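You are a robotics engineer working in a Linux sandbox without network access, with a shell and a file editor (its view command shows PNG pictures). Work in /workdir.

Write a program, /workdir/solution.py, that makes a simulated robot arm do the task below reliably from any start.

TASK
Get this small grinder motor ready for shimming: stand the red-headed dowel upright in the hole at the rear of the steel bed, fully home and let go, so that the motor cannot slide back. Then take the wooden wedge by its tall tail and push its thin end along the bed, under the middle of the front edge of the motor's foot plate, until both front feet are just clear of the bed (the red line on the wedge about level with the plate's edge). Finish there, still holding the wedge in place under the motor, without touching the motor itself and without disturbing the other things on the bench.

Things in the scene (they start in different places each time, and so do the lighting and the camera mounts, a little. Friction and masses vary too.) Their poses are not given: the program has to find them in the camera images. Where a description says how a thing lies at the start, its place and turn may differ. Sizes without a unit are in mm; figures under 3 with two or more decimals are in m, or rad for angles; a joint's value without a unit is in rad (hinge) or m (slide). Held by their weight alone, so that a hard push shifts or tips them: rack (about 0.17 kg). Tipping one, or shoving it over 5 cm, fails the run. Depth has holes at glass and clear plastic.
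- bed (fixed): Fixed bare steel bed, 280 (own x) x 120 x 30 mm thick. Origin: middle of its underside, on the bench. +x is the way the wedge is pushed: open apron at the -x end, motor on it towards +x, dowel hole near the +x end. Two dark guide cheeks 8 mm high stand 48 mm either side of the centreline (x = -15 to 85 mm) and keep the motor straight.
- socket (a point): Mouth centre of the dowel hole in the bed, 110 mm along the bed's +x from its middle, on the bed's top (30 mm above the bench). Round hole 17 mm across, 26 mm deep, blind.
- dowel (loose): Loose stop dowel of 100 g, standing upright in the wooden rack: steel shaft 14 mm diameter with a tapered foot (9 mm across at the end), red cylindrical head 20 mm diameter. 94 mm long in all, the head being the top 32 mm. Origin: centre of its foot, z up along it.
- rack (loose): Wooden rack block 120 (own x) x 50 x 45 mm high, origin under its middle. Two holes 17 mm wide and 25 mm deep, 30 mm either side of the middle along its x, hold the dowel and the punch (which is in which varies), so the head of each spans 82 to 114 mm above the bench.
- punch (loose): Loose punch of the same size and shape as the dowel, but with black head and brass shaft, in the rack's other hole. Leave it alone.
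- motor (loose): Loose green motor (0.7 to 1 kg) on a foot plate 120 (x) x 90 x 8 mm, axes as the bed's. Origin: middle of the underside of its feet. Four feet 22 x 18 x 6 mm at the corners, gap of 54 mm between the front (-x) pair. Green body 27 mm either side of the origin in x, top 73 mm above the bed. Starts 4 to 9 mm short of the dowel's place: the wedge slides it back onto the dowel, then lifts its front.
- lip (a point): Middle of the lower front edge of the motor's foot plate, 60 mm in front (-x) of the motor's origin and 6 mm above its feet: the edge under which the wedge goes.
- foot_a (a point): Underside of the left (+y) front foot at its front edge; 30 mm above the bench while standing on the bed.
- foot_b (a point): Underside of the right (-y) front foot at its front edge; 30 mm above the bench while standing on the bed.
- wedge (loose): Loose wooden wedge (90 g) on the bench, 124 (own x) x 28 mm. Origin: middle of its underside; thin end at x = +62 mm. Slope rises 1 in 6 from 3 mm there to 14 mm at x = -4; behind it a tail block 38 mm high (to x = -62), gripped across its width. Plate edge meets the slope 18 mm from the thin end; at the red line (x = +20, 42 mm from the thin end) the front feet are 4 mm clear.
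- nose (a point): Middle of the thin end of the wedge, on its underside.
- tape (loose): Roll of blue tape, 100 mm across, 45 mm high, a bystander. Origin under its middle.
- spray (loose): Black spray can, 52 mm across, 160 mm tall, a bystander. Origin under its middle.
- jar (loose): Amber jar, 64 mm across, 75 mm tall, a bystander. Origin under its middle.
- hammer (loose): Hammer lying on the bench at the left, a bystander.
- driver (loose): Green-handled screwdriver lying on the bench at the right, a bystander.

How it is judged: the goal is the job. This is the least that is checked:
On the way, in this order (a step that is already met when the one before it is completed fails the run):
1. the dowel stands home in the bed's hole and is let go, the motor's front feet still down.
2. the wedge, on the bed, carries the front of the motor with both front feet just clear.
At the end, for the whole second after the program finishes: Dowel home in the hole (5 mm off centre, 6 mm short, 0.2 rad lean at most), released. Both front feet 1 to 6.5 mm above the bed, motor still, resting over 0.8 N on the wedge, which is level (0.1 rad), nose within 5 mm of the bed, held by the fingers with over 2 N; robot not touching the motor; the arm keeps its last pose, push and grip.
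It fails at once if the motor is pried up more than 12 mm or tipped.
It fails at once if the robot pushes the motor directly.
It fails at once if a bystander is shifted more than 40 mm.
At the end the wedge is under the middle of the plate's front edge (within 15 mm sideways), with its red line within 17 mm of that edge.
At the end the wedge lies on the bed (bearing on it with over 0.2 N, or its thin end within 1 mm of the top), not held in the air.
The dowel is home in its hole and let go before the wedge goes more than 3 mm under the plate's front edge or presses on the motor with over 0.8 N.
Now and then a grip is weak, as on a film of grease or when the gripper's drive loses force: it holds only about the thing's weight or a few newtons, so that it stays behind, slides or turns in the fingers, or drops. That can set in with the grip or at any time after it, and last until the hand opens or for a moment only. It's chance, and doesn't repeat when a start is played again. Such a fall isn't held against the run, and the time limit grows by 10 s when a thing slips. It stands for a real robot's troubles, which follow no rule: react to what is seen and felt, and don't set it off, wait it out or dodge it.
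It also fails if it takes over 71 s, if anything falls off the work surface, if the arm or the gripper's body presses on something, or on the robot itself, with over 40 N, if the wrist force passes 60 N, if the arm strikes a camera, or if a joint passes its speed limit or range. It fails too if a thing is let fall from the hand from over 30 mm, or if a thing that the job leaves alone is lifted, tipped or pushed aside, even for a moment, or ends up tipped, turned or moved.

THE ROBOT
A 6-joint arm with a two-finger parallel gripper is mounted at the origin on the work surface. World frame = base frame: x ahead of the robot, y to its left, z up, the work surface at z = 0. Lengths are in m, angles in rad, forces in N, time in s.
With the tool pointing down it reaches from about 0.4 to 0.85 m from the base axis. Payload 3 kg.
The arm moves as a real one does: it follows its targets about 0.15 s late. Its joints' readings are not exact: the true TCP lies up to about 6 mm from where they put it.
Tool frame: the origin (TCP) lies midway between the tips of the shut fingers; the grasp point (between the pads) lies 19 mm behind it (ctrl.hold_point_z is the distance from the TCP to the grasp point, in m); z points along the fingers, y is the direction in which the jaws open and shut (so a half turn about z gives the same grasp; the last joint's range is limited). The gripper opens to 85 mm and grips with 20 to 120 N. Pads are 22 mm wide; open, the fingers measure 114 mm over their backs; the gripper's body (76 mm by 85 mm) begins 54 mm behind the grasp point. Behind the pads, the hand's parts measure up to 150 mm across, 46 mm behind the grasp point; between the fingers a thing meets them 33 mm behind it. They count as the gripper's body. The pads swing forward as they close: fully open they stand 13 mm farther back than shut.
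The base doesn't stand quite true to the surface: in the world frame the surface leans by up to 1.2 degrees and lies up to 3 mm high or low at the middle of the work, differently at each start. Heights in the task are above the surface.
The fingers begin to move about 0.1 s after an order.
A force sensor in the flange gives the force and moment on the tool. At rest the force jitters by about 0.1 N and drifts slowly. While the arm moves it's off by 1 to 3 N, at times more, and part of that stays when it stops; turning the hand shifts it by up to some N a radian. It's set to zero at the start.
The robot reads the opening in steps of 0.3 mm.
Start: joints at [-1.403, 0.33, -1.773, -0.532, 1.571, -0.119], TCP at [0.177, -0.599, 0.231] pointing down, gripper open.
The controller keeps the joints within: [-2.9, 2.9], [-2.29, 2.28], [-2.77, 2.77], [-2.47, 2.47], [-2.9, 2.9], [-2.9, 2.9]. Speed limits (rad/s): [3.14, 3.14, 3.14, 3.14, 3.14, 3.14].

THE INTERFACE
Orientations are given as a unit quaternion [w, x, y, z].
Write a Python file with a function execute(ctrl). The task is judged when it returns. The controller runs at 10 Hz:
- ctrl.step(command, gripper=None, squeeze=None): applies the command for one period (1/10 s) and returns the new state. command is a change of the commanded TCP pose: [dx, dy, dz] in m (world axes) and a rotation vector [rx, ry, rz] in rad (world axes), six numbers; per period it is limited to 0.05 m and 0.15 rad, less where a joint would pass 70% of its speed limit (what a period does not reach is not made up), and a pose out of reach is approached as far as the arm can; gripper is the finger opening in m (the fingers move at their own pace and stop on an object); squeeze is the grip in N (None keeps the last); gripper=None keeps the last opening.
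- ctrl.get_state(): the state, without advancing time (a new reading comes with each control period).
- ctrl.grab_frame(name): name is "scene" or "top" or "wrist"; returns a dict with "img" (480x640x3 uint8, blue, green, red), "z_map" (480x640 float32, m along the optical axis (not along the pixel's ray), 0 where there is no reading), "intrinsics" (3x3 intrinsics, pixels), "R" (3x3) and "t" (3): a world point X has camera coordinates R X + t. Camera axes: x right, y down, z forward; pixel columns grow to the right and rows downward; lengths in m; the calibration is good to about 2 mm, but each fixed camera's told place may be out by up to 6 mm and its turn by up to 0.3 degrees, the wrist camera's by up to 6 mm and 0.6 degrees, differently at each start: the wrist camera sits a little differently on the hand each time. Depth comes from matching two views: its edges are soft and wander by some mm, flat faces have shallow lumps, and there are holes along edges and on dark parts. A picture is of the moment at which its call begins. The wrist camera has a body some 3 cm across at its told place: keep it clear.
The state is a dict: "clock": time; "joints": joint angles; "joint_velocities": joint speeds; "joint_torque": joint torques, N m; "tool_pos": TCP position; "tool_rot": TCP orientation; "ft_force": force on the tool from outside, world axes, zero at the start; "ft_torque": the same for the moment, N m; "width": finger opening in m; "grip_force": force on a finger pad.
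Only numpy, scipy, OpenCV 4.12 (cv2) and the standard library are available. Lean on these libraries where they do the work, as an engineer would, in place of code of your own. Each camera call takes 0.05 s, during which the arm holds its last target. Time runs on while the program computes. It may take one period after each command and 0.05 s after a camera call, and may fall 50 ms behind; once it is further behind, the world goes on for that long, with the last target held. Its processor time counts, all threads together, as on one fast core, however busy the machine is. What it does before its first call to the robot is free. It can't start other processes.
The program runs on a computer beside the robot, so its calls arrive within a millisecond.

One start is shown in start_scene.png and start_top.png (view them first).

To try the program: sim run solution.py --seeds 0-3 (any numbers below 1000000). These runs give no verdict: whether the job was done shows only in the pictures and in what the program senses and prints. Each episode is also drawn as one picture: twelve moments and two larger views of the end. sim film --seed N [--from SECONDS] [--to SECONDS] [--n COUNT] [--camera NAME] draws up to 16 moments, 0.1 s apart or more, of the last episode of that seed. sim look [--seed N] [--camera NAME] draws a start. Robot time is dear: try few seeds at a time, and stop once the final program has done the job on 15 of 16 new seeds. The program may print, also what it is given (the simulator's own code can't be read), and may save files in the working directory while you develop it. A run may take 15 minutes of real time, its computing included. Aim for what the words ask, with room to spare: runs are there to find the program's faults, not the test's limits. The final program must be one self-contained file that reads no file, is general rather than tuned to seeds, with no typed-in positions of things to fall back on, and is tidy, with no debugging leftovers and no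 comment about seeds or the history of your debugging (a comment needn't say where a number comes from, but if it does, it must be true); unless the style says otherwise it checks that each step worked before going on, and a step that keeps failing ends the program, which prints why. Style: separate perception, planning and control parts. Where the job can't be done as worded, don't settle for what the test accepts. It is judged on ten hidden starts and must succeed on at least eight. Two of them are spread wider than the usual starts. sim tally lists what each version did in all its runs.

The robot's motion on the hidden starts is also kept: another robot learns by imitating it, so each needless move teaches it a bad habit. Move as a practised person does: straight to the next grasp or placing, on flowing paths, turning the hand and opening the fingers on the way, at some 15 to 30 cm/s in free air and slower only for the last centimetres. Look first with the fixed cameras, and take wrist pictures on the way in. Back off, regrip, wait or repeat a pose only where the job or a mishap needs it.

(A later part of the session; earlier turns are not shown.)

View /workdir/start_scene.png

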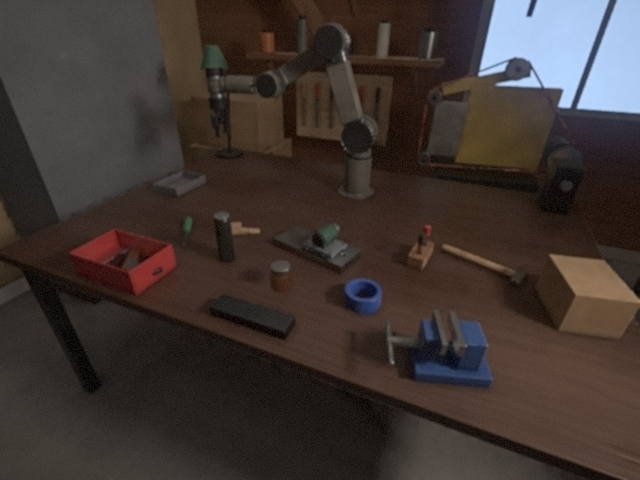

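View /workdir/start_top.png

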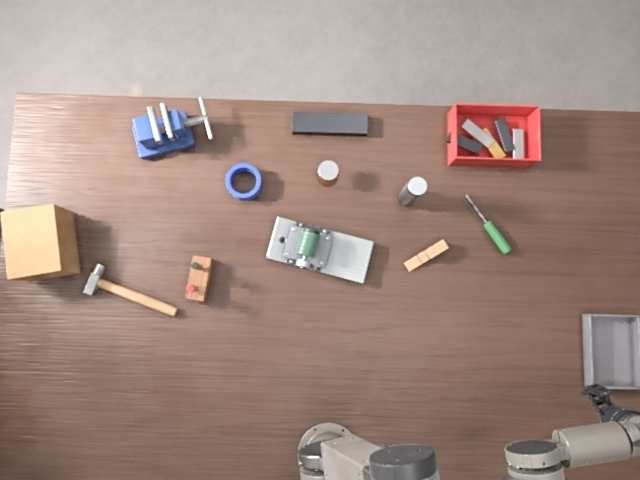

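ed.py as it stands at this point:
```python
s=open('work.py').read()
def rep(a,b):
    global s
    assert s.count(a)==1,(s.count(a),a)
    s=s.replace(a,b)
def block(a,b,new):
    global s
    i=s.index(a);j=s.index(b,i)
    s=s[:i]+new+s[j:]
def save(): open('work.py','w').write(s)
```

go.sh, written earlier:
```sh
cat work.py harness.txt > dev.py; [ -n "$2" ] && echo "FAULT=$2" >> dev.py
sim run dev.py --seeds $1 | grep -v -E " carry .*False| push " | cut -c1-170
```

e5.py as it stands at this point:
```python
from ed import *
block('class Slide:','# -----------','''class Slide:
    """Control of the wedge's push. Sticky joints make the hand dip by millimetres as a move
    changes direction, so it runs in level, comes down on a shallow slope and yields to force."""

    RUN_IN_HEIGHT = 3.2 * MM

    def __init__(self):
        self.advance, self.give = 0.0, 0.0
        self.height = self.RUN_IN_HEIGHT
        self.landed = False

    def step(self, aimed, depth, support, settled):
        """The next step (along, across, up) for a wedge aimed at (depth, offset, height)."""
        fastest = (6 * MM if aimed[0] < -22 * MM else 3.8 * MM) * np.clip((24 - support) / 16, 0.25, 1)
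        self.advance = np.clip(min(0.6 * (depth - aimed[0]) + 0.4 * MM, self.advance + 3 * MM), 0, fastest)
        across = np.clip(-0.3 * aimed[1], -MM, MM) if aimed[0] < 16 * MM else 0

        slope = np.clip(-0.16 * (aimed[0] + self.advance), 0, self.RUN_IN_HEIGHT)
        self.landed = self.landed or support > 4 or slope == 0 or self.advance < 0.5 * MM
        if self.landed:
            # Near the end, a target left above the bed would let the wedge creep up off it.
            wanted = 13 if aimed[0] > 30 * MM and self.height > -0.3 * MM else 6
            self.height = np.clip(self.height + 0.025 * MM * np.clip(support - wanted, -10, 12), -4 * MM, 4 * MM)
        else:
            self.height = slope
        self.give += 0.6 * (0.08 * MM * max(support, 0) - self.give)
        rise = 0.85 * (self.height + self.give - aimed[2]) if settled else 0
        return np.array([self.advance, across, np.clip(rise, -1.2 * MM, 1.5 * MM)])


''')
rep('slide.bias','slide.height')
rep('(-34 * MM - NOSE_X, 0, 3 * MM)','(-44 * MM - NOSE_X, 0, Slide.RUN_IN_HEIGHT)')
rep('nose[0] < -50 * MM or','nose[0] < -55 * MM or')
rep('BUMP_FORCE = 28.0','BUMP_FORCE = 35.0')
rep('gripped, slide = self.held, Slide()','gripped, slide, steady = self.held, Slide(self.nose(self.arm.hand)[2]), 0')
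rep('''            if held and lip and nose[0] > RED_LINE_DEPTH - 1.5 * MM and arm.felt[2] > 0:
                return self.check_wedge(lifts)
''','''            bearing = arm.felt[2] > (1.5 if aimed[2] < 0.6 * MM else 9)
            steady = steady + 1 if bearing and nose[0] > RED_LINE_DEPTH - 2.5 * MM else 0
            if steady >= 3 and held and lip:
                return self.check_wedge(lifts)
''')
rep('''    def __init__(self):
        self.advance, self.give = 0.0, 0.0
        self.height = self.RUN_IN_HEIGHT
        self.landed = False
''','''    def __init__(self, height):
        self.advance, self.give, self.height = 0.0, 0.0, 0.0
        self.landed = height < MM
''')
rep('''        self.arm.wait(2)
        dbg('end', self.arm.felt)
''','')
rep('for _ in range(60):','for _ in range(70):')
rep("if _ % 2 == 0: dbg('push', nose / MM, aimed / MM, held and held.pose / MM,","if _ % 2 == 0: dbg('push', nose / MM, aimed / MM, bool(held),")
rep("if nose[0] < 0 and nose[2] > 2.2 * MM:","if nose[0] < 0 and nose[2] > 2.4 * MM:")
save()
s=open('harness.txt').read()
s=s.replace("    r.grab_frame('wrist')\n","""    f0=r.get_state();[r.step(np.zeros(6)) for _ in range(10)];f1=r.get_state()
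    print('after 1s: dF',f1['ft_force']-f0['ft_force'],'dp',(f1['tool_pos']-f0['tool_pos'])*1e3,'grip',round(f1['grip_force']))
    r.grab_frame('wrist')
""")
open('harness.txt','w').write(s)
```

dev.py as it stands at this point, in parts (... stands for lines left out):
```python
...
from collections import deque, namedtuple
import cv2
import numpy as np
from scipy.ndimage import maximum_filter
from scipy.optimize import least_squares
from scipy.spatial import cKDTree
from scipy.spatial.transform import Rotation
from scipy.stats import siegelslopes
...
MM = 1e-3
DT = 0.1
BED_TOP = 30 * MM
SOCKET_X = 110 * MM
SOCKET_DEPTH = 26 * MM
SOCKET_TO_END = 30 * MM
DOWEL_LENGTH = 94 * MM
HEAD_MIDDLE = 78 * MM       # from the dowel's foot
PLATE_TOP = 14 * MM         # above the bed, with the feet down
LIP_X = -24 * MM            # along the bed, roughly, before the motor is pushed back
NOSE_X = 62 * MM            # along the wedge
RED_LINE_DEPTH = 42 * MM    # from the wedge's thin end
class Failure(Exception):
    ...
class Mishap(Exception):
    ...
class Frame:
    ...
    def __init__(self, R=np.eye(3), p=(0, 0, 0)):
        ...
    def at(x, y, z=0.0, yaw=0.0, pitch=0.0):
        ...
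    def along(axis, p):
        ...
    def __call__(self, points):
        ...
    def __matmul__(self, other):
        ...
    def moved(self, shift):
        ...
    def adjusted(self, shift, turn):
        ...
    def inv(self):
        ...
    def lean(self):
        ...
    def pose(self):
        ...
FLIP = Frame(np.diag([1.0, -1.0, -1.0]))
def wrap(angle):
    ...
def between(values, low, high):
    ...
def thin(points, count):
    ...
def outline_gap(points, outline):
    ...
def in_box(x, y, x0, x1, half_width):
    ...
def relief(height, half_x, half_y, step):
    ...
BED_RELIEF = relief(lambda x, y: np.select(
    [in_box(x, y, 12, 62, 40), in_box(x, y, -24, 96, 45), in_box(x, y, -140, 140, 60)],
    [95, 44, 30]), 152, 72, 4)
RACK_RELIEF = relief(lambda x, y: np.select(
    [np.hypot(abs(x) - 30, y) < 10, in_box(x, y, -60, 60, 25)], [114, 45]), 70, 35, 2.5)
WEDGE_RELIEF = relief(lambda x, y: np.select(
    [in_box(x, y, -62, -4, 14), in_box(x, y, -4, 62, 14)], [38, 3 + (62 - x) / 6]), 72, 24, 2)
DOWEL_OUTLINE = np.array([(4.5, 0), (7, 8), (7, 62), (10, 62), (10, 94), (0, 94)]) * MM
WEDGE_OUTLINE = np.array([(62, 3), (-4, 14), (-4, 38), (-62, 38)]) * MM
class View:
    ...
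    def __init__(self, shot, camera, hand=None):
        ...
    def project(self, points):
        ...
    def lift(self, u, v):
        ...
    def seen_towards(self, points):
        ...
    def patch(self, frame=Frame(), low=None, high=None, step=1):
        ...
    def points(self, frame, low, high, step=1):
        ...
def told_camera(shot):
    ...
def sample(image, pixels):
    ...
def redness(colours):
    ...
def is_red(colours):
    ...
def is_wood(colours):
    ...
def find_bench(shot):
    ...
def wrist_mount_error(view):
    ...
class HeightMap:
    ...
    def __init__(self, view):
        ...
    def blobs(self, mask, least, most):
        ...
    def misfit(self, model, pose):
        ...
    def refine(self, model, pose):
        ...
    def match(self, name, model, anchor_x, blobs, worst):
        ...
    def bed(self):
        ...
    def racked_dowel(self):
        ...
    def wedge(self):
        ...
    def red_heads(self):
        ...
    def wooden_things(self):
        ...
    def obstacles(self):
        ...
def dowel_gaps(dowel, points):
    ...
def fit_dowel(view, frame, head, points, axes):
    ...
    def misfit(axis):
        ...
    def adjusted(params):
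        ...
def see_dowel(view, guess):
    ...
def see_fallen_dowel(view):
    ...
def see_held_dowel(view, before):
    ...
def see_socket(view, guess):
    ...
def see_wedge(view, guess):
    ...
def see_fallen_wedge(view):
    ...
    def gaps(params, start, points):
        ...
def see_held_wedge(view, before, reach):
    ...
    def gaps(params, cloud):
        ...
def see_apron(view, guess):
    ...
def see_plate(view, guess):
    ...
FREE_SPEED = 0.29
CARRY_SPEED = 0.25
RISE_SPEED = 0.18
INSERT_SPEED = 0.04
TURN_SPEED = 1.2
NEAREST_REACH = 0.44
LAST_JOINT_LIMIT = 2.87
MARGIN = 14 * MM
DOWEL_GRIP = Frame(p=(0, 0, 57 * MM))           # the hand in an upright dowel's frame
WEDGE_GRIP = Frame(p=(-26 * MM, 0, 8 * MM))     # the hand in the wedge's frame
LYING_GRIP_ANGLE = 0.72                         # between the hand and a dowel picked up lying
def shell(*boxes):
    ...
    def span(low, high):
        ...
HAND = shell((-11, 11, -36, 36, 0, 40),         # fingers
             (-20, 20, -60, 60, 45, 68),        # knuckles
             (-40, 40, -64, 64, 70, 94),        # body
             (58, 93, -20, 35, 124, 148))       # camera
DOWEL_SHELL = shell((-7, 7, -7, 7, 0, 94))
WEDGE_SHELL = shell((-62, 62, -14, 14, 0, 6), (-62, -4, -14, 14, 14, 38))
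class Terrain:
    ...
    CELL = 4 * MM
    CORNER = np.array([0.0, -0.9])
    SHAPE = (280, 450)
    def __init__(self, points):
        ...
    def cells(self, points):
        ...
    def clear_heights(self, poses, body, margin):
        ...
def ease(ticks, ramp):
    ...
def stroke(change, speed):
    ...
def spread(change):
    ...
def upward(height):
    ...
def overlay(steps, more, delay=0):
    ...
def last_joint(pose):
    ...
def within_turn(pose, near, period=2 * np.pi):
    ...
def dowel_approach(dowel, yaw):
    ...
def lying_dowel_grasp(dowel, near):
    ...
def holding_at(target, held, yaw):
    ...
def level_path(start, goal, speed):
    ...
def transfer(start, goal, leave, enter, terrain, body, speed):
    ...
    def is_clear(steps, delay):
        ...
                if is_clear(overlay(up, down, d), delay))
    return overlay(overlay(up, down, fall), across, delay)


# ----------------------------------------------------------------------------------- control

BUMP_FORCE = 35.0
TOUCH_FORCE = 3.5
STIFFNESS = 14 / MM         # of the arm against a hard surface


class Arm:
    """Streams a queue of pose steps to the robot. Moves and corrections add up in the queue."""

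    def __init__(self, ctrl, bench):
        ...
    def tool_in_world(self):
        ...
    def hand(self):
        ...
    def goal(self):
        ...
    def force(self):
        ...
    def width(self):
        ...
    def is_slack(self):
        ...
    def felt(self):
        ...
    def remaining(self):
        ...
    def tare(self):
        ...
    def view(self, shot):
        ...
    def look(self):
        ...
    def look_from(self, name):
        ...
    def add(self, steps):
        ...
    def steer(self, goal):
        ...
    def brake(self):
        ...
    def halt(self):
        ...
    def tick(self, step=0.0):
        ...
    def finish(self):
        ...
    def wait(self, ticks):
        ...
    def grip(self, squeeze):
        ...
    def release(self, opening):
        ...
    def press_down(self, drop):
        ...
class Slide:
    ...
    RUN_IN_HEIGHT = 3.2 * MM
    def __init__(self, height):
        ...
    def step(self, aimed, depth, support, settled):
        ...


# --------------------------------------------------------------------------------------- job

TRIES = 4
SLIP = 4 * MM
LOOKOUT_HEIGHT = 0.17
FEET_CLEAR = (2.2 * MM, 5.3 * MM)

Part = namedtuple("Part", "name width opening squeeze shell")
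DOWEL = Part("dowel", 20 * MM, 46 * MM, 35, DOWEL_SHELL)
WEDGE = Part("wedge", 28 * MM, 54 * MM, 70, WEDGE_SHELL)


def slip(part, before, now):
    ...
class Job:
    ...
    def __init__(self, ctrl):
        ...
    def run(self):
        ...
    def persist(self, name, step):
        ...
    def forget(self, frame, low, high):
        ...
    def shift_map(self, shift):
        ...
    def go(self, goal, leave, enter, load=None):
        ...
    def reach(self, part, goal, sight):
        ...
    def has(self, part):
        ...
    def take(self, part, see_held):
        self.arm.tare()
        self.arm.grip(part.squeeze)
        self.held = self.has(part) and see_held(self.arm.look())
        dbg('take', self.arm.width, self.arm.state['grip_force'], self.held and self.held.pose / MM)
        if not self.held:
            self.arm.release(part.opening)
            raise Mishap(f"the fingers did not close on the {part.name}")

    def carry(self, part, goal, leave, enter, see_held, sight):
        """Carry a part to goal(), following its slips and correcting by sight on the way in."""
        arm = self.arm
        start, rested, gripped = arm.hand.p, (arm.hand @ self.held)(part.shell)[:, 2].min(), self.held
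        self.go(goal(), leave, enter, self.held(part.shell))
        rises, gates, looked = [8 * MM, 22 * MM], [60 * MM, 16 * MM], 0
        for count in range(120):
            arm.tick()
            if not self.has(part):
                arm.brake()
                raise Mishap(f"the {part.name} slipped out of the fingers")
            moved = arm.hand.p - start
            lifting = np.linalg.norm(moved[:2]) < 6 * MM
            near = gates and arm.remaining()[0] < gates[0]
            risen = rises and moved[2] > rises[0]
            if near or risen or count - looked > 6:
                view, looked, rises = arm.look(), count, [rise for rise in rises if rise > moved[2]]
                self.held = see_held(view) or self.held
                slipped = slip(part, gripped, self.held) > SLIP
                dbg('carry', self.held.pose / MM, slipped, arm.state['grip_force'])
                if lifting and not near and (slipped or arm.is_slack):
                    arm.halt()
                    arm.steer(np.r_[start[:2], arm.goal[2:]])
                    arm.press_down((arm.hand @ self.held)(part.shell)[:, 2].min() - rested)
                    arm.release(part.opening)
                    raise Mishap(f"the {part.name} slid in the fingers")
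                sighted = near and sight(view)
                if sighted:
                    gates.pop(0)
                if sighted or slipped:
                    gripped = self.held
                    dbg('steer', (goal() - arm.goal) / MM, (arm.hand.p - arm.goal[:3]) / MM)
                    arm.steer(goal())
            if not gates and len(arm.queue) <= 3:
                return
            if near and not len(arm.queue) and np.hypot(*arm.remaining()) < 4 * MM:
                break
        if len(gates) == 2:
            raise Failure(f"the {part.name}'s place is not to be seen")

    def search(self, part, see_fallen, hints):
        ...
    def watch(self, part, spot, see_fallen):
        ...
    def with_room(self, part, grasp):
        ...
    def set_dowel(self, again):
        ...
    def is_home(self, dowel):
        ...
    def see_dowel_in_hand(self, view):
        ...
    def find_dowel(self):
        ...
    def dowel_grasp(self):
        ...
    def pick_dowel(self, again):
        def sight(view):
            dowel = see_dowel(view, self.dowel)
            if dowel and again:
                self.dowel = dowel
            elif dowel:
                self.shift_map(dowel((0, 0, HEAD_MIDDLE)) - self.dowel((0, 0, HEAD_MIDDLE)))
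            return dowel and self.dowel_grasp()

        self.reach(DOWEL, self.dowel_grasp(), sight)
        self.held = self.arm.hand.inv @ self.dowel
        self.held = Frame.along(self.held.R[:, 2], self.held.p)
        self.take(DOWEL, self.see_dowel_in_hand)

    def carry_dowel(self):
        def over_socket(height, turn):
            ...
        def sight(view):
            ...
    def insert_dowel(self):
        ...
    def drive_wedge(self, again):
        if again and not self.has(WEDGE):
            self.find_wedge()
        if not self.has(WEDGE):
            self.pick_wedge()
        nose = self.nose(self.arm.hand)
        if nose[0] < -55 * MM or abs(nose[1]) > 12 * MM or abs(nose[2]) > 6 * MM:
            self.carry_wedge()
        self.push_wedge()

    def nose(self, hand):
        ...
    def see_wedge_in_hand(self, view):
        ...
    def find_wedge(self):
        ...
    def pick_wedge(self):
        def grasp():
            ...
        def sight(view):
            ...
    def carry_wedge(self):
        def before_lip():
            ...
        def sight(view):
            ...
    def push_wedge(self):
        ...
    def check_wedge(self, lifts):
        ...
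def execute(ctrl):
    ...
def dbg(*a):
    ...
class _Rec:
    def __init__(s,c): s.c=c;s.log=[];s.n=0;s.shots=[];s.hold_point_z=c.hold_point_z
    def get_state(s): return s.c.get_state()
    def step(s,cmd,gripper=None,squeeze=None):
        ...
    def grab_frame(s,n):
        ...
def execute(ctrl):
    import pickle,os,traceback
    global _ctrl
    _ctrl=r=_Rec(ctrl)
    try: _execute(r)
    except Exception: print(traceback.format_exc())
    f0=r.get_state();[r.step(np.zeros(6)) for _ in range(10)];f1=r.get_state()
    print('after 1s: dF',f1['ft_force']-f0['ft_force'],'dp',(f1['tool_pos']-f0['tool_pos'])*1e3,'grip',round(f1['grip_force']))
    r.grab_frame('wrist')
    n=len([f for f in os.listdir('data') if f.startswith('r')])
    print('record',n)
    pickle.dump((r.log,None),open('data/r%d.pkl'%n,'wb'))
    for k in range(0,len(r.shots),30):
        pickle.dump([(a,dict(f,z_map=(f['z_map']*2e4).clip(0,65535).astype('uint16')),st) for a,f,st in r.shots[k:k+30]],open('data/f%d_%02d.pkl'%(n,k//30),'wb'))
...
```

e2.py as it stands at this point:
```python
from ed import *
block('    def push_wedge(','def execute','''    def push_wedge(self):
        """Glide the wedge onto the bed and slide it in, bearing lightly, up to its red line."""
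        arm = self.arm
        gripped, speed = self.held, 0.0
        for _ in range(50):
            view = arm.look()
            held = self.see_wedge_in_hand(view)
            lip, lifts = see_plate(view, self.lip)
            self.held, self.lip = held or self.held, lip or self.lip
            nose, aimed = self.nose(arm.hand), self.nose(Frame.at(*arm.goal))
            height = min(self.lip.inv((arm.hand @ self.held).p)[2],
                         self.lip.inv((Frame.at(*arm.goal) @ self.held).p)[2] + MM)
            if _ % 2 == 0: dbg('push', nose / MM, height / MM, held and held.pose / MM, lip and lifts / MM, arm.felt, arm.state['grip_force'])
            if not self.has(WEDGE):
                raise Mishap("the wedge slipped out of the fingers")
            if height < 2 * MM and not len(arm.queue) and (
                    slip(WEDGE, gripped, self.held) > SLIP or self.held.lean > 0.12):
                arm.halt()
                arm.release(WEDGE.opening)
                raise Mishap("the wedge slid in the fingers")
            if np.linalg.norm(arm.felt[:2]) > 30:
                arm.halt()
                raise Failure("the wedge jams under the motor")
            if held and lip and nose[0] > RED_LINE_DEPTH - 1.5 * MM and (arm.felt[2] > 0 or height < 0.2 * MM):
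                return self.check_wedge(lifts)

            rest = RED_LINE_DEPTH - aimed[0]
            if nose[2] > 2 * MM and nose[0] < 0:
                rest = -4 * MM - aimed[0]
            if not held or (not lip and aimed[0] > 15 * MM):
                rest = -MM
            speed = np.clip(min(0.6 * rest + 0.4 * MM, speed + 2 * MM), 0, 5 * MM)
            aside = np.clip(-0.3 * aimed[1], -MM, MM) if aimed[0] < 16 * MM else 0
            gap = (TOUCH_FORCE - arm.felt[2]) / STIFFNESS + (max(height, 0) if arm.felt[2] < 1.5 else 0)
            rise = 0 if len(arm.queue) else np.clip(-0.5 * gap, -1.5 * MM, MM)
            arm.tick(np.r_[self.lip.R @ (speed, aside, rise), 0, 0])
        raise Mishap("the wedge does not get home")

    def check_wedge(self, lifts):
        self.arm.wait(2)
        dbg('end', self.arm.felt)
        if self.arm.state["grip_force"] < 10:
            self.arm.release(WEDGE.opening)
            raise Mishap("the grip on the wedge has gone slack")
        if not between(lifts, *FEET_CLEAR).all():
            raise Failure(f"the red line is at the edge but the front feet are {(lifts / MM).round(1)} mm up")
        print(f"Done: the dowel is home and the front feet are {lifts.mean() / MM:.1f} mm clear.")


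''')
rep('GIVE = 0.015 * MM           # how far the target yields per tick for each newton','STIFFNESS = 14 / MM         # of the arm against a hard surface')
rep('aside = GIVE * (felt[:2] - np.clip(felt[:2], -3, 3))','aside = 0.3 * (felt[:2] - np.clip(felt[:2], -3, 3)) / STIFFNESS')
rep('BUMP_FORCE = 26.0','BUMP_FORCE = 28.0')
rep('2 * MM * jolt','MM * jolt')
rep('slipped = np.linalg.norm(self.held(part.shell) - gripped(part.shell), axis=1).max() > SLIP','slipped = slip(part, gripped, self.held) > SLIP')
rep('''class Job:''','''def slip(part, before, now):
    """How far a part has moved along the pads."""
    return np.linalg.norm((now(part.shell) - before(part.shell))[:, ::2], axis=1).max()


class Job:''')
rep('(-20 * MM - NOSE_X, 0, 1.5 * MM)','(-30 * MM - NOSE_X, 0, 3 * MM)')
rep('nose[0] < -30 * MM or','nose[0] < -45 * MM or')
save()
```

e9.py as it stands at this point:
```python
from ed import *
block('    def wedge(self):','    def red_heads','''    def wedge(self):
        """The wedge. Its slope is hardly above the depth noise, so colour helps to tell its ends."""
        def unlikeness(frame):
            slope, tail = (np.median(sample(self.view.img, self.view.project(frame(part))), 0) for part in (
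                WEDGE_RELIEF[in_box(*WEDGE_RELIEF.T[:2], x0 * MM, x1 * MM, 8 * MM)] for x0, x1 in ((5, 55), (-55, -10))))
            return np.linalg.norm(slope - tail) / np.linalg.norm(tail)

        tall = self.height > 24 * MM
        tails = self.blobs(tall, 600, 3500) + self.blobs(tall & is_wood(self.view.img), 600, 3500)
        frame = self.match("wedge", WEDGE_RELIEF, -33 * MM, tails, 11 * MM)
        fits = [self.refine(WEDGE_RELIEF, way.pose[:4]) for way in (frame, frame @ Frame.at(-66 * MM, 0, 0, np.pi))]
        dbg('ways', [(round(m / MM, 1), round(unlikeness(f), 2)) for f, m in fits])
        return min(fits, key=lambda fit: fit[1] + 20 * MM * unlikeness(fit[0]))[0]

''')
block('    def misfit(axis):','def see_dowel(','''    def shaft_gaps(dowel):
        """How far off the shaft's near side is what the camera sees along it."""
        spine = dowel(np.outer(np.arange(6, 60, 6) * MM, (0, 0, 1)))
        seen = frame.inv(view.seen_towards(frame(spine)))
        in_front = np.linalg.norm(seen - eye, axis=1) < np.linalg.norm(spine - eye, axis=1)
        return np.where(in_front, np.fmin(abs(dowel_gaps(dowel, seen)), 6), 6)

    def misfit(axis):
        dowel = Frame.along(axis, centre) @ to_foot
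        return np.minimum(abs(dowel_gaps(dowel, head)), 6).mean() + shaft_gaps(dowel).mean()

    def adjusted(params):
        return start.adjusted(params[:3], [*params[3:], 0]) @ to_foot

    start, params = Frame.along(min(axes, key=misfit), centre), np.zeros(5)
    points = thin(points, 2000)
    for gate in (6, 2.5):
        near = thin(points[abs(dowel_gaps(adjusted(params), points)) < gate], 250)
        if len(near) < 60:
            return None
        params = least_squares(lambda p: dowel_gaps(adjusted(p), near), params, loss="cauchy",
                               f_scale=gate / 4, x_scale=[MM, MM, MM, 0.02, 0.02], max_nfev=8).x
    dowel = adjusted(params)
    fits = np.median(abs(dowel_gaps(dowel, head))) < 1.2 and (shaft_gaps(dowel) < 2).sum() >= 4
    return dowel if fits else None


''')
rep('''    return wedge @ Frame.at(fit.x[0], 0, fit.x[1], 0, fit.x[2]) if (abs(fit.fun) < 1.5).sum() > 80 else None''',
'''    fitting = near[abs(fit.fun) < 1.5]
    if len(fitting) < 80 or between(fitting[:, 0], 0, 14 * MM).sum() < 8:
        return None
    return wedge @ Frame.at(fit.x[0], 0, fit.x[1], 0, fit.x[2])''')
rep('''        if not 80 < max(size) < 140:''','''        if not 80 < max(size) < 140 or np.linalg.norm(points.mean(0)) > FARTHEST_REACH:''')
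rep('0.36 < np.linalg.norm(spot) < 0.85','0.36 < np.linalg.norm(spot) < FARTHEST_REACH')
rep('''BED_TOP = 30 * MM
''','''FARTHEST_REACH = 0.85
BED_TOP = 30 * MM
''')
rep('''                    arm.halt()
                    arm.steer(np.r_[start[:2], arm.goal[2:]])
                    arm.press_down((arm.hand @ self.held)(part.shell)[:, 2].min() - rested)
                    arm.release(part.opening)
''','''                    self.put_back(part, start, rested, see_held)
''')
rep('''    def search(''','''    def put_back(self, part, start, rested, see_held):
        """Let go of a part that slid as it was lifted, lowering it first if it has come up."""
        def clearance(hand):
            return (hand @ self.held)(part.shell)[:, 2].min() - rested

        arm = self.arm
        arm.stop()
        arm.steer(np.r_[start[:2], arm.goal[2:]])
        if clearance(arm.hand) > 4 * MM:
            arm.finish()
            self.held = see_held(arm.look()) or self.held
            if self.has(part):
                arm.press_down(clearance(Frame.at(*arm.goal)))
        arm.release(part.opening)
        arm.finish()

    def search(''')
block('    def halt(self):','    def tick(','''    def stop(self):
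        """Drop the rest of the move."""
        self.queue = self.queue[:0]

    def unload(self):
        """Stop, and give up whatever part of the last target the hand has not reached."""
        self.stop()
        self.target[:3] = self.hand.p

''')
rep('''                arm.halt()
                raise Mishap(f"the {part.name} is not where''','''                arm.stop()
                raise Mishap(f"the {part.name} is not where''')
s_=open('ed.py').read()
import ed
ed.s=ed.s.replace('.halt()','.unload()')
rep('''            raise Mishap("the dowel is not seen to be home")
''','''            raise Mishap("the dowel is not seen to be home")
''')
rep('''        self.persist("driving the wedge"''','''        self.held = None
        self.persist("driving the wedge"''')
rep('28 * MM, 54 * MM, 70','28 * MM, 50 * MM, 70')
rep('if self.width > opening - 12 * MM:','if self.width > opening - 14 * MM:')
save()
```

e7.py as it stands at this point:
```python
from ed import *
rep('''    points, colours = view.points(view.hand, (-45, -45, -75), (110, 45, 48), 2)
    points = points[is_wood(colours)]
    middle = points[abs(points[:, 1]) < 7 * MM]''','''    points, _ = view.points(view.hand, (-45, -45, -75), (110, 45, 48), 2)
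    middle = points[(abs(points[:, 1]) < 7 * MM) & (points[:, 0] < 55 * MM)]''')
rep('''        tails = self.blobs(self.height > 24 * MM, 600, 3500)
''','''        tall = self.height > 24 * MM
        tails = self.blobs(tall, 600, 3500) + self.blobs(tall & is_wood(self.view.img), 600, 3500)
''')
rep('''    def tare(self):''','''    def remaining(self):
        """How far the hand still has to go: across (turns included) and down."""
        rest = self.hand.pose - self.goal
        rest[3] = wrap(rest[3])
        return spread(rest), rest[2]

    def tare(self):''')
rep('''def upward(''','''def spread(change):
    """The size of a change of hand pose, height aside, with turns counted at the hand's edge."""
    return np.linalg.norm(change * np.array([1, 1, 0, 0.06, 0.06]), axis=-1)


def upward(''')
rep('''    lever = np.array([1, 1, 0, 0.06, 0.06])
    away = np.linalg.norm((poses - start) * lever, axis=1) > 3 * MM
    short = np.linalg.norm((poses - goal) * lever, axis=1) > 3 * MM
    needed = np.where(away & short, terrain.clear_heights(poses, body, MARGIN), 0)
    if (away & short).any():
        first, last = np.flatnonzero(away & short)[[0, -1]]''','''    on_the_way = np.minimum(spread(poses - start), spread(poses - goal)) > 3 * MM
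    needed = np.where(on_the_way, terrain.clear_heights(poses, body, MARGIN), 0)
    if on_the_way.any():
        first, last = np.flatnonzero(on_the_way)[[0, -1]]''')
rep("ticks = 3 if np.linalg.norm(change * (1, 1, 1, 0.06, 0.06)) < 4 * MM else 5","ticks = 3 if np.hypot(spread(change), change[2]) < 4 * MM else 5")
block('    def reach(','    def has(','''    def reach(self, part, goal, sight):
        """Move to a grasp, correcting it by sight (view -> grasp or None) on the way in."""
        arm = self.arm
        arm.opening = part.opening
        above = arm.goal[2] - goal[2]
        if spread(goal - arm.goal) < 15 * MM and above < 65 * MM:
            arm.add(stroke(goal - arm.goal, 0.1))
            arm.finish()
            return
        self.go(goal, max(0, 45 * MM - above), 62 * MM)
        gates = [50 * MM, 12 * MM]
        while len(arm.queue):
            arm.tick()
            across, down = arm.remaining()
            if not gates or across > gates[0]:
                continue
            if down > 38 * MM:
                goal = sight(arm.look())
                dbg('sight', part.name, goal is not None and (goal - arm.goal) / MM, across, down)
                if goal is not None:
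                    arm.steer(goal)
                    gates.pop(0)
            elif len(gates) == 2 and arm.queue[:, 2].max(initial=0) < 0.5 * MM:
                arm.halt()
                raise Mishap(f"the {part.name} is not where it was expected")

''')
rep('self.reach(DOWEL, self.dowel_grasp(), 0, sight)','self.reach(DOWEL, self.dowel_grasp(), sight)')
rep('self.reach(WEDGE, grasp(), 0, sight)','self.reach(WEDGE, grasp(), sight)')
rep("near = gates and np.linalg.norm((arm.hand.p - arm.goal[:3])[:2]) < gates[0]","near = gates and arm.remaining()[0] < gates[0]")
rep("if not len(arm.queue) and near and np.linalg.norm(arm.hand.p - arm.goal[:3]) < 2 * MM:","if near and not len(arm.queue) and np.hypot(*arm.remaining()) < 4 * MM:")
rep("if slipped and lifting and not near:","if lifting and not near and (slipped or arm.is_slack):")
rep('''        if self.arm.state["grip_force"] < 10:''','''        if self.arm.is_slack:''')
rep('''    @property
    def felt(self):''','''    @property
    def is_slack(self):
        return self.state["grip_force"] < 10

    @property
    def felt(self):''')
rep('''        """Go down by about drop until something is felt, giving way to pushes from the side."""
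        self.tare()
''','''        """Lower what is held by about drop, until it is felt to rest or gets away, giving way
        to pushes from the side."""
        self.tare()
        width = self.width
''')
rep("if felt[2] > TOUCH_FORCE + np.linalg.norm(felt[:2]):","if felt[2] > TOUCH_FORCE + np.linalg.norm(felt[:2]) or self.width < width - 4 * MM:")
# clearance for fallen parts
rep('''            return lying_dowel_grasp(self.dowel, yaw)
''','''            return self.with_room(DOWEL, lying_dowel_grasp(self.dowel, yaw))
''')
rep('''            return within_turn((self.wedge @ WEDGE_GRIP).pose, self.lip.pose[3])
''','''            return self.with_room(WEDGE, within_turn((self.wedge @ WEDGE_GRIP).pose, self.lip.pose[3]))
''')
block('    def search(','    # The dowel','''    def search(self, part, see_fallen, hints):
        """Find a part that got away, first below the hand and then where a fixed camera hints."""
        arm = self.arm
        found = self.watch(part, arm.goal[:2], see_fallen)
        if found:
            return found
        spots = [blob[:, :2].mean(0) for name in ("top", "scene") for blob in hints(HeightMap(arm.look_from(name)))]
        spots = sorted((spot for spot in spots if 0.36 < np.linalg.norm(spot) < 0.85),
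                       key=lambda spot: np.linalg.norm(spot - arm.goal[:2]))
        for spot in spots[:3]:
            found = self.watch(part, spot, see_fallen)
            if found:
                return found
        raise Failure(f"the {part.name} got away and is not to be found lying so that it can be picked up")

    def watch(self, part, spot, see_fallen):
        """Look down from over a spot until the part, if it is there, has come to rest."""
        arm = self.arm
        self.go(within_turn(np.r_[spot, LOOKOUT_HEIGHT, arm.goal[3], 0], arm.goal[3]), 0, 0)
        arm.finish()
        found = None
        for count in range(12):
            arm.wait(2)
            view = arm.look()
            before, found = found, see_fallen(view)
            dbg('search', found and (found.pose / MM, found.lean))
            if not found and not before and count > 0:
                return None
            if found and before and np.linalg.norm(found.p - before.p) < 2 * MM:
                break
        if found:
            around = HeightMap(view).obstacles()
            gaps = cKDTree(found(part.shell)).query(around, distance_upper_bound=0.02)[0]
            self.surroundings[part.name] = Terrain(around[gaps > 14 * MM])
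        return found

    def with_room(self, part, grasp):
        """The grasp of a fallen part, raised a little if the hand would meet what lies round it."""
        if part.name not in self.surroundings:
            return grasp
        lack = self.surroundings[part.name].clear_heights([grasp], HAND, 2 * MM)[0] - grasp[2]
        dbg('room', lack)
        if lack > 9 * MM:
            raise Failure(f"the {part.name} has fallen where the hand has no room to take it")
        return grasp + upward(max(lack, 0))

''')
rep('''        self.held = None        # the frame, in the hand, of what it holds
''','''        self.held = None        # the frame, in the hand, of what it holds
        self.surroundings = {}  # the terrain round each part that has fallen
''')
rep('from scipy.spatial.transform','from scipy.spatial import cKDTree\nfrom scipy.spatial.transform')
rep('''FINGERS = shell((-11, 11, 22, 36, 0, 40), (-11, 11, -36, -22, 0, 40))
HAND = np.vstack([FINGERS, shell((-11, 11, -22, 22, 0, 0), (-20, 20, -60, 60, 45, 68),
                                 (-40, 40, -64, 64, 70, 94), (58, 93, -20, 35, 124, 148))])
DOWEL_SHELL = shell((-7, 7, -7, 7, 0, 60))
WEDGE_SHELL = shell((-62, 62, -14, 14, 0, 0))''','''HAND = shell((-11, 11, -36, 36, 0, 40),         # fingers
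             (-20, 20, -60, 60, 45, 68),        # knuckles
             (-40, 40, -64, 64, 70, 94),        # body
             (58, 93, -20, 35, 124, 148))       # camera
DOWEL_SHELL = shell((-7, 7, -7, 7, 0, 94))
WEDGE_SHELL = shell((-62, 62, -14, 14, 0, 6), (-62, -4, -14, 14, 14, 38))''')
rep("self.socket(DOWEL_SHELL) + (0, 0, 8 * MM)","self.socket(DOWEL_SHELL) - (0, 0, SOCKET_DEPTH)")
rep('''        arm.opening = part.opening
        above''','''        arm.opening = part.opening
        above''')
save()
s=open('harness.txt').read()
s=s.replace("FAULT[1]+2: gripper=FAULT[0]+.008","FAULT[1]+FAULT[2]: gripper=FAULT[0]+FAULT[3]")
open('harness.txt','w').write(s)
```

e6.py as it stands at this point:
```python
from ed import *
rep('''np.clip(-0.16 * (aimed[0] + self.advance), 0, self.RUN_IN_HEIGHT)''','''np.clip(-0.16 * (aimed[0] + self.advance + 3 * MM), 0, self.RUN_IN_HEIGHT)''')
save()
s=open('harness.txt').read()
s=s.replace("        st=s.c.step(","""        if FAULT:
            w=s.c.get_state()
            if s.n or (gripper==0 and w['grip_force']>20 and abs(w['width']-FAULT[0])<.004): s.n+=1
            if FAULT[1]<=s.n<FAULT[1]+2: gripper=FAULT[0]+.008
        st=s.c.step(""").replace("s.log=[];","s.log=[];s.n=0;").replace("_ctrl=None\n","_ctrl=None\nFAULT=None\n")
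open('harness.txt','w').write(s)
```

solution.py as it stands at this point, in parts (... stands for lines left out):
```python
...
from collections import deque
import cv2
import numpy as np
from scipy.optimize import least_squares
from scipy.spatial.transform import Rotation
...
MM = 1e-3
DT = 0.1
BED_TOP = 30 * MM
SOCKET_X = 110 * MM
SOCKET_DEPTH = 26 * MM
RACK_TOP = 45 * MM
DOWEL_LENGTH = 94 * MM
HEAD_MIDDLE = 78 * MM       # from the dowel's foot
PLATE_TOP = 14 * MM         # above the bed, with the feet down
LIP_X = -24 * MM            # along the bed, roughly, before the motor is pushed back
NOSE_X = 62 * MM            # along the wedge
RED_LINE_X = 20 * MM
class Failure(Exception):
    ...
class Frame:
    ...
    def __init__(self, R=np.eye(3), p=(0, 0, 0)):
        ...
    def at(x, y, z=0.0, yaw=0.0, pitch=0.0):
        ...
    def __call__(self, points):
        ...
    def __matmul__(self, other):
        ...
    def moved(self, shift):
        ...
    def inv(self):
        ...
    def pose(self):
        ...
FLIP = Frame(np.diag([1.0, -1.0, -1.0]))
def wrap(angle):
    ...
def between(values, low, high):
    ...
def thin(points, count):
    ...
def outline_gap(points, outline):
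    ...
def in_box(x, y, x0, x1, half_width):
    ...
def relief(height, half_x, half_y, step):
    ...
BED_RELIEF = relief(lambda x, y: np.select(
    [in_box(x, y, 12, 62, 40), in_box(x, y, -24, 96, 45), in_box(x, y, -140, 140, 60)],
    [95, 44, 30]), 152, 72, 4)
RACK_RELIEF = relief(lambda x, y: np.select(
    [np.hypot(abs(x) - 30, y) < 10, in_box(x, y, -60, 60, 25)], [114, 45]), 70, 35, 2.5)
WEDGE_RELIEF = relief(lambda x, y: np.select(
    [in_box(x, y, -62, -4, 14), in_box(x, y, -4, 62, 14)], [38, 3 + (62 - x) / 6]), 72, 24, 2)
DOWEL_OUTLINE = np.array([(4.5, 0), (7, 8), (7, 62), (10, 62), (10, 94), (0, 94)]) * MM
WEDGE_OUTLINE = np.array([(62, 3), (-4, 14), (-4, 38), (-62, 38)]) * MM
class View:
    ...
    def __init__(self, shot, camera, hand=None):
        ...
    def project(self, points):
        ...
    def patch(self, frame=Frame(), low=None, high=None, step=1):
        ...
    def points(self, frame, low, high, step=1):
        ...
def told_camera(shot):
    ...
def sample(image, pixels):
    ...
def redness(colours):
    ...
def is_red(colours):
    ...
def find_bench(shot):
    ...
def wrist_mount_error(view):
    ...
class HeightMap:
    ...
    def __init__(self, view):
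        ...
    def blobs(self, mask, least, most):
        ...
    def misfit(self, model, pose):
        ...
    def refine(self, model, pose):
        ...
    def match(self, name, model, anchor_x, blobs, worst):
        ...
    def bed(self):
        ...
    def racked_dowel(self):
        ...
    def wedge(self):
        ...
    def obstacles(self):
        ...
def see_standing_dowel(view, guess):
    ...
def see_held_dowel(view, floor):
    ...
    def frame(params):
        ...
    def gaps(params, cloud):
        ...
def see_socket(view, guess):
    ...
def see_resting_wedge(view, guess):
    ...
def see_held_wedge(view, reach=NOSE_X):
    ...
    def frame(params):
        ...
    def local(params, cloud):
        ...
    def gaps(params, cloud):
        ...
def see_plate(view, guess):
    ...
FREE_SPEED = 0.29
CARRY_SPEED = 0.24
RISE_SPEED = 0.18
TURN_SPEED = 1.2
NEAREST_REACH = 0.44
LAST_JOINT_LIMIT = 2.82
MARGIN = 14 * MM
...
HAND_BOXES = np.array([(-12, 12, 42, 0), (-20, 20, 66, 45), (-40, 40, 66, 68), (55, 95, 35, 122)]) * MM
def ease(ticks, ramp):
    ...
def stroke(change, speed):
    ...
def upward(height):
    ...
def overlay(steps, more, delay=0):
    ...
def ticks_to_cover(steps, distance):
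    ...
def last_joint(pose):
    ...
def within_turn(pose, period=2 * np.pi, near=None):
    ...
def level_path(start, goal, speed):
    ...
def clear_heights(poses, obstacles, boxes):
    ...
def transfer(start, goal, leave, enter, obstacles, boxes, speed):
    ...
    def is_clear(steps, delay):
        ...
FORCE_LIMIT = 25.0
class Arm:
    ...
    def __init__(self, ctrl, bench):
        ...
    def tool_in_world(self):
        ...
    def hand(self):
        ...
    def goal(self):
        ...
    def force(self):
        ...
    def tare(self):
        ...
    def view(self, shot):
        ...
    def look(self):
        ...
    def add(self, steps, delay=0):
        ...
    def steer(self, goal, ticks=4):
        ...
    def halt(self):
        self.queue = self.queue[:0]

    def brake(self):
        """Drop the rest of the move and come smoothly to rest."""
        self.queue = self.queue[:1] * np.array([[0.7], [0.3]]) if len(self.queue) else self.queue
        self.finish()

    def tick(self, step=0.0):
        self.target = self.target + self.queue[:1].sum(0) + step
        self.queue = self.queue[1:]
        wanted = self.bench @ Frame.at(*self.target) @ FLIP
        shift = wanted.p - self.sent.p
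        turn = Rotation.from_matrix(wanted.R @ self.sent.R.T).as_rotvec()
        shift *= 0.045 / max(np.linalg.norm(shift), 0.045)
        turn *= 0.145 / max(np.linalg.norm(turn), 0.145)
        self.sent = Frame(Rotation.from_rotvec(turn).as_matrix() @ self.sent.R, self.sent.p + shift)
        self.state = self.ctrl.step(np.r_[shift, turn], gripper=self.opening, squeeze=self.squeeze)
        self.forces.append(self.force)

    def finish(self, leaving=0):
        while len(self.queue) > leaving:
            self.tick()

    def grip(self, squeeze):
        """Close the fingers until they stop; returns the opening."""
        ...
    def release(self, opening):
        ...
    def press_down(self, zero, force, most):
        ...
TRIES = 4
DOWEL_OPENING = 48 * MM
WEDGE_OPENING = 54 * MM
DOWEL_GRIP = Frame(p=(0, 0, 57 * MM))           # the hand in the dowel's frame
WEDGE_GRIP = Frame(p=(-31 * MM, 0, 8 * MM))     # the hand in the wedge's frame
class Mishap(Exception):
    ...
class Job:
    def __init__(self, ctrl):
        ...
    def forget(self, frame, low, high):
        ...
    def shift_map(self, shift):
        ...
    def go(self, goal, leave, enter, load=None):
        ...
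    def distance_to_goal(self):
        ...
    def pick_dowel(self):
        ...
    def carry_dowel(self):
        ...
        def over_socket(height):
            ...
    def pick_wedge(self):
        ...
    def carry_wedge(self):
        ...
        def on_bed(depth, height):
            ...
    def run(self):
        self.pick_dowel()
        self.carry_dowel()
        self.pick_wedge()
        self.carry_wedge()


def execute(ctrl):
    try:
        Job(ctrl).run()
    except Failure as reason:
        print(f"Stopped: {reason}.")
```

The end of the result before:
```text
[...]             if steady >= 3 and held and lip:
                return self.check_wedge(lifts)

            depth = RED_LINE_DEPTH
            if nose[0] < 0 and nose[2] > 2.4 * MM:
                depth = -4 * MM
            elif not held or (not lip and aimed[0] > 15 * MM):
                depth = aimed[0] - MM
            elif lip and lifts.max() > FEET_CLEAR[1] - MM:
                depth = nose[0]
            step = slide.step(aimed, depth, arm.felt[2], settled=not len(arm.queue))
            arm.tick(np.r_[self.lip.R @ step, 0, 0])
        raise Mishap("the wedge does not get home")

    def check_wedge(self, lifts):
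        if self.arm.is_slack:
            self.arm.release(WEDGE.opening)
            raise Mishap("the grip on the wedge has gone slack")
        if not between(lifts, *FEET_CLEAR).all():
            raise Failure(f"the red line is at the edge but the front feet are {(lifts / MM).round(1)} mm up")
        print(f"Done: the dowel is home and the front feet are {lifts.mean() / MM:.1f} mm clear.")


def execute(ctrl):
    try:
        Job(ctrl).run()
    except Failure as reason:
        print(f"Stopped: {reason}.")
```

```bash
cd /workdir; cat > e11.py <<'E'
from ed import *
block('    def tick(self','    def finish(','''    def send(self):
        wanted = self.bench @ Frame.at(*self.target) @ FLIP
        shift = wanted.p - self.sent.p
        turn = Rotation.from_matrix(wanted.R @ self.sent.R.T).as_rotvec()
        shift *= MOST_SHIFT / max(np.linalg.norm(shift), MOST_SHIFT)
        turn *= MOST_TURN / max(np.linalg.norm(turn), MOST_TURN)
        self.sent = Frame(Rotation.from_rotvec(turn).as_matrix() @ self.sent.R, self.sent.p + shift)
        self.state = self.ctrl.step(np.r_[shift, turn], gripper=self.opening, squeeze=self.squeeze)

    def tick(self, step=0.0):
        """One control period: the next queued step plus step. A hard bump ends the move."""
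        self.target = self.target + self.queue[:1].sum(0) + step
        self.queue = self.queue[1:]
        self.send()
        jolt = self.force - np.median(self.forces, 0)
        if np.linalg.norm(jolt) > BUMP_FORCE:
            self.unload()
            self.target[:3] += MM * jolt / np.linalg.norm(jolt)
            self.send()
            raise Mishap("the hand met something in its way")
        self.forces.append(self.force)

''')
rep('BUMP_FORCE = 35.0','MOST_SHIFT = 0.045          # in one tick\nMOST_TURN = 0.145\nBUMP_FORCE = 35.0')
rep('TRIES = 4','TRIES = 5')
block('        nose = self.nose(self.arm.hand)\n        if nose[0] < -55','    def nose(','''        depth, offset, height = self.nose(self.arm.hand)
        askew = abs(wrap((self.arm.hand @ self.held).pose[3] - self.lip.pose[3])) > 0.1
        on_apron = abs(height) < 6 * MM and depth > -55 * MM and abs(offset) < 45 * MM
        if not on_apron or (depth < 0 and (askew or abs(offset) > 8 * MM)):
            self.carry_wedge()
        lifts = self.push_wedge()
        if not between(lifts, *FEET_CLEAR).all():
            raise Failure(f"the wedge is in but the front feet are {(lifts / MM).round(1)} mm up")
        print(f"Done: the dowel is home and the front feet are {lifts.mean() / MM:.1f} mm clear.")

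''')
block('    def push_wedge(','def execute(','''    def push_wedge(self):
        """Glide the wedge onto the bed and slide it in up to its red line; returns the feet's lifts."""
        arm = self.arm
        gripped, slide, steady = self.held, Slide(self.nose(arm.hand)[2]), 0
        for _ in range(70):
            view = arm.look()
            held = self.see_wedge_in_hand(view)
            lip, lifts = see_plate(view, self.lip)
            self.held, self.lip = held or self.held, lip or self.lip
            (depth, _, height), aimed = self.nose(arm.hand), self.nose(Frame.at(*arm.goal))
            dbg('push', self.nose(arm.hand) / MM, aimed / MM, bool(held), lip and lifts / MM, arm.felt)
            settled = not len(arm.queue)
            self.check_push(gripped, on_bed=settled and height < 2 * MM)

            high_enough = lip and lifts.mean() > 4.6 * MM
            bearing = arm.felt[2] > (1.5 if aimed[2] < 0.6 * MM else 9)
            steady = steady + 1 if bearing and (high_enough or depth > RED_LINE_DEPTH - 2.5 * MM) else 0
            if steady >= 3 and held and lip:
                return lifts

            if depth < 0 and height > 2.4 * MM:
                stop_at = -4 * MM           # too high to pass under the plate
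            elif high_enough or not held or (not lip and aimed[0] > 15 * MM):
                stop_at = aimed[0] - MM
            else:
                stop_at = RED_LINE_DEPTH
            arm.tick(np.r_[self.lip.R @ slide.step(aimed, stop_at, arm.felt[2], settled), 0, 0])
        raise Mishap("the wedge does not get home")

    def check_push(self, gripped, on_bed):
        arm = self.arm
        if not self.has(WEDGE):
            raise Mishap("the wedge slipped out of the fingers")
        if on_bed and (arm.is_slack or slip(WEDGE, gripped, self.held) > SLIP or self.held.lean > 0.12):
            arm.unload()
            arm.release(WEDGE.opening)
            raise Mishap("the wedge is loose in the fingers")
        if np.linalg.norm(arm.felt[:2]) > JAM_FORCE:
            arm.unload()
            raise Failure("the wedge jams under the motor")


''')
rep('TOUCH_FORCE = 3.5','JAM_FORCE = 30.0\nTOUCH_FORCE = 3.5')
rep('FEET_CLEAR = (2.2 * MM, 5.3 * MM)','FEET_CLEAR = (2 * MM, 5.8 * MM)')
rep('''    def step(self, aimed, depth, support, settled):
        """The next step (along, across, up) for a wedge aimed at (depth, offset, height)."""
        fastest = (6 * MM if aimed[0] < -22 * MM else 3.8 * MM) * np.clip((24 - support) / 16, 0.25, 1)
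        self.advance = np.clip(min(0.6 * (depth - aimed[0]) + 0.4 * MM, self.advance + 3 * MM), 0, fastest)
        across = np.clip(-0.3 * aimed[1], -MM, MM) if aimed[0] < 16 * MM else 0

        slope = np.clip(-0.16 * (aimed[0] + self.advance + 3 * MM), 0, self.RUN_IN_HEIGHT)''','''    def step(self, aimed, stop_at, support, settled):
        """The next step (along, across, up) towards depth stop_at, for a wedge whose target is
        aimed (depth, offset, height) and which the bed pushes up with the force support.
        The height is left alone until the move that brought the wedge has settled."""
        depth, offset, height = aimed
        fastest = (6 * MM if depth < -22 * MM else 3.8 * MM) * np.clip((24 - support) / 16, 0.25, 1)
        self.advance = np.clip(0.6 * (stop_at - depth) + 0.4 * MM, 0, min(fastest, self.advance + 3 * MM))
        across = np.clip(-0.3 * offset, -MM, MM) if depth < 16 * MM else 0

        slope = np.clip(-0.16 * (depth + self.advance + 3 * MM), 0, self.RUN_IN_HEIGHT)''')
rep('''wanted = 13 if aimed[0] > 30 * MM and self.height > -0.3 * MM else 6
            self.height = np.clip(self.height + 0.025 * MM * np.clip(support - wanted, -10, 12), -4 * MM, 4 * MM)''','''wanted = 13 if depth > 30 * MM and self.height > -0.3 * MM else 6
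            self.height += 0.025 * MM * np.clip(support - wanted, -10, 12)
            self.height = np.clip(self.height, -4 * MM, 4 * MM)''')
rep('self.give - aimed[2]) if','self.give - height) if')
rep('''        def unlikeness(frame):
            slope, tail = (np.median(sample(self.view.img, self.view.project(frame(part))), 0) for part in (
                WEDGE_RELIEF[in_box(*WEDGE_RELIEF.T[:2], x0 * MM, x1 * MM, 8 * MM)] for x0, x1 in ((5, 55), (-55, -10))))
''','''        def colour(frame, x0, x1):
            part = WEDGE_RELIEF[in_box(*WEDGE_RELIEF.T[:2] / MM, x0, x1, 8)]
            return np.median(sample(self.view.img, self.view.project(frame(part))), 0)

        def unlikeness(frame):
            slope, tail = colour(frame, 5, 55), colour(frame, -55, -10)
''')
rep('''        fits = [self.refine(WEDGE_RELIEF, way.pose[:4]) for way in (frame, frame @ Frame.at(-66 * MM, 0, 0, np.pi))]
        dbg('ways', [(round(m / MM, 1), round(unlikeness(f), 2)) for f, m in fits])
''','''        turned = frame @ Frame.at(-66 * MM, 0, 0, np.pi)
        fits = [self.refine(WEDGE_RELIEF, way.pose[:4]) for way in (frame, turned)]
''')
rep('''        spots = [blob[:, :2].mean(0) for name in ("top", "scene") for blob in hints(HeightMap(arm.look_from(name)))]''','''        spots = [blob[:, :2].mean(0) for name in ("top", "scene")
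                 for blob in hints(HeightMap(arm.look_from(name)))]''')
rep('is not to be found lying so that it can be picked up','is not found lying as it can be picked up')
rep('''        self.held = self.arm.hand.inv @ self.dowel
        self.held = Frame.along(self.held.R[:, 2], self.held.p)
''','''        expected = self.arm.hand.inv @ self.dowel
        self.held = Frame.along(expected.R[:, 2], expected.p)
''')
rep('''        """Carry a part to goal(), following its slips and correcting by sight on the way in."""''','''        """Carry a part to goal(). Pictures are taken as it lifts off and now and then on the way,
        to follow its slips, and twice on the way in, for sight(view) to correct the goal."""''')
rep('''        self.held = self.has(part) and see_held(self.arm.look())
''','''        self.held = see_held(self.arm.look()) if self.has(part) else None
''')
save()
s=open('harness.txt').read()
s=s.replace("    try: _execute(r)\n","""    try:
        if POST:
            j=Job(r);j.run();a=j.arm;a.release(.05);j.go(np.r_[j.socket.p[:2],.13,a.goal[3],0],.04,0);a.finish();a.wait(3)
            d=see_dowel(a.look(),j.socket.moved((0,0,-.026)));print('POST',j.socket.inv(d.p)*1e3,j.socket.inv(d((0,0,.026)))*1e3,d.lean)
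        else: _execute(r)
""").replace("FAULT=None\n","FAULT=None;POST=False\n")
open('harness.txt','w').write(s)
E
python3 e11.py; sed -i 's/| push /| push | lack|steer|sight|room/' go.sh; bash go.sh 11 "(.02,2,5,.002);POST=True"; bash go.sh 12 "(.02,14,2,.008)"; bash go.sh 13 "(.028,48,4,.001);POST=True"
```

```text
seed 11: ran (25.36 s, 0.11 s of it while the program computed)
  peaks (forces smoothed over 0.04 s; joint_speed as a share of its limit): {'wrist_N': 16.82, 'joint_speed': 0.31}
  printed:
    4.96 take 0.0192 35.0279 [  0.3  -0.8 -59.   -0.  -10.4]
    5.51 carry [  5.1  -1.3 -71.1  -0.1 -19.2] True 0.0
    Trouble setting the dowel: the dowel slid in the fingers.
    7.21 take 0.0192 34.974 [  0.3   0.3 -58.4   0.  -10.2]
    11.31 inserted [ -0.1  -0.7 -26.4] [  0.5  -0.2 -58.3  -0.  -12.7]
    11.56 released (array([ -0.5,  -0.5, -26.4]), np.float64(0.019754305826183056))
    15.11 take 0.027 69.6014 [24.8 -0.4 -9.4 10.3  0.2]
    Done: the dowel is home and the front feet are 4.0 mm clear.
    Traceback (most recent call last):
      File "/workdir/dev.py", line 1325, in execute
        d=see_dowel(a.look(),j.socket.moved((0,0,-.026)));print('POST',j.socket.inv(d.p)*1e3,j.socket.inv(d((0,0,.026)))*1e3,d.lean)
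                                                                                    ^^^
    AttributeError: 'NoneType' object has no attribute 'p'
    
    after 1s: dF [ 0.3  0.5 -0.5] dp [ 0.1 -0.2 -0.2] grip 0
    record 24
seed 11 drawn, picture: /workdir/pics/film_70_11.png
1 run
seed 12: ran (11.84 s, 0.24 s of it while the program computed)
  peaks (forces smoothed over 0.04 s; joint_speed as a share of its limit): {'wrist_N': 2.13, 'joint_speed': 0.22}
  printed:
    5.83 take 0.0192 34.9252 [  0.1   0.7 -58.   -0.   -2.6]
    Trouble setting the dowel: the dowel slipped out of the fingers.
    9.19 search (array([ 555.8,  405.4,   10.7, -874.7, 1487.1]), np.float64(1.528455999374481))
    9.44 search (array([ 555.4,  406.1,   10.5, -872.3, 1483.6]), np.float64(1.5266934659567164))
    after 1s: dF [ 0.4 -0.2 -0.1] dp [0.  0.  0.1] grip 0
    record 25
seed 12 drawn, picture: /workdir/pics/film_71_12.png
1 run
seed 13: ran (58.18 s, 0.38 s of it while the program computed)
  peaks (forces smoothed over 0.04 s; joint_speed as a share of its limit): {'wrist_N': 9.69, 'joint_speed': 0.31}
  printed:
    5.56 take 0.0192 34.6766 [  0.4  -0.3 -58.4  -0.   -9. ]
    9.66 inserted [ -0.   -0.4 -25.8] [  0.7   0.3 -58.3   0.1 -12. ]
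    9.91 released (array([ -0. ,  -1.2, -25.7]), np.float64(0.02239271079190515))
    14.26 take 0.027 70.7178 [ 25.5   0.6  -9.2 -13.   -2.9]
    Trouble driving the wedge: the wedge is loose in the fingers.
    22.11 take 0.027 69.0285 [ 25.9   0.3  -7.9 -11.2   5.1]
    Trouble driving the wedge: the wedge is loose in the fingers.
    24.06 take 0.027 68.6948 [25.4  0.5 -8.6 -3.1  4.1]
    Trouble driving the wedge: the wedge does not get home.
    Trouble driving the wedge: the wedge does not get home.
    Trouble driving the wedge: the wedge does not get home.
    Traceback (most recent call last):
      File "/workdir/dev.py", line 1324, in execute
        j=Job(r);j.run();a=j.arm;a.release(.05);j.go(np.r_[j.socket.p[:2],.13,a.goal[3],0],.04,0);a.finish();a.wait(3)
                 ~~~~~^^
      File "/workdir/dev.py", line 932, in run
        self.persist("driving the wedge", self.drive_wedge)
        ~~~~~~~~~~~~^^^^^^^^^^^^^^^^^^^^^^^^^^^^^^^^^^^^^^^
      File "/workdir/dev.py", line 940, in persist
        raise Failure(f"{name} went wrong {TRIES} times")
    program.Failure: driving the wedge went wrong 5 times
    
    after 1s: dF [ 0.  -0.2  0.1] dp [-0.  0. -0.] grip 69
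    record 26
seed 13 drawn, picture: /workdir/pics/film_72_13.png
1 run
```

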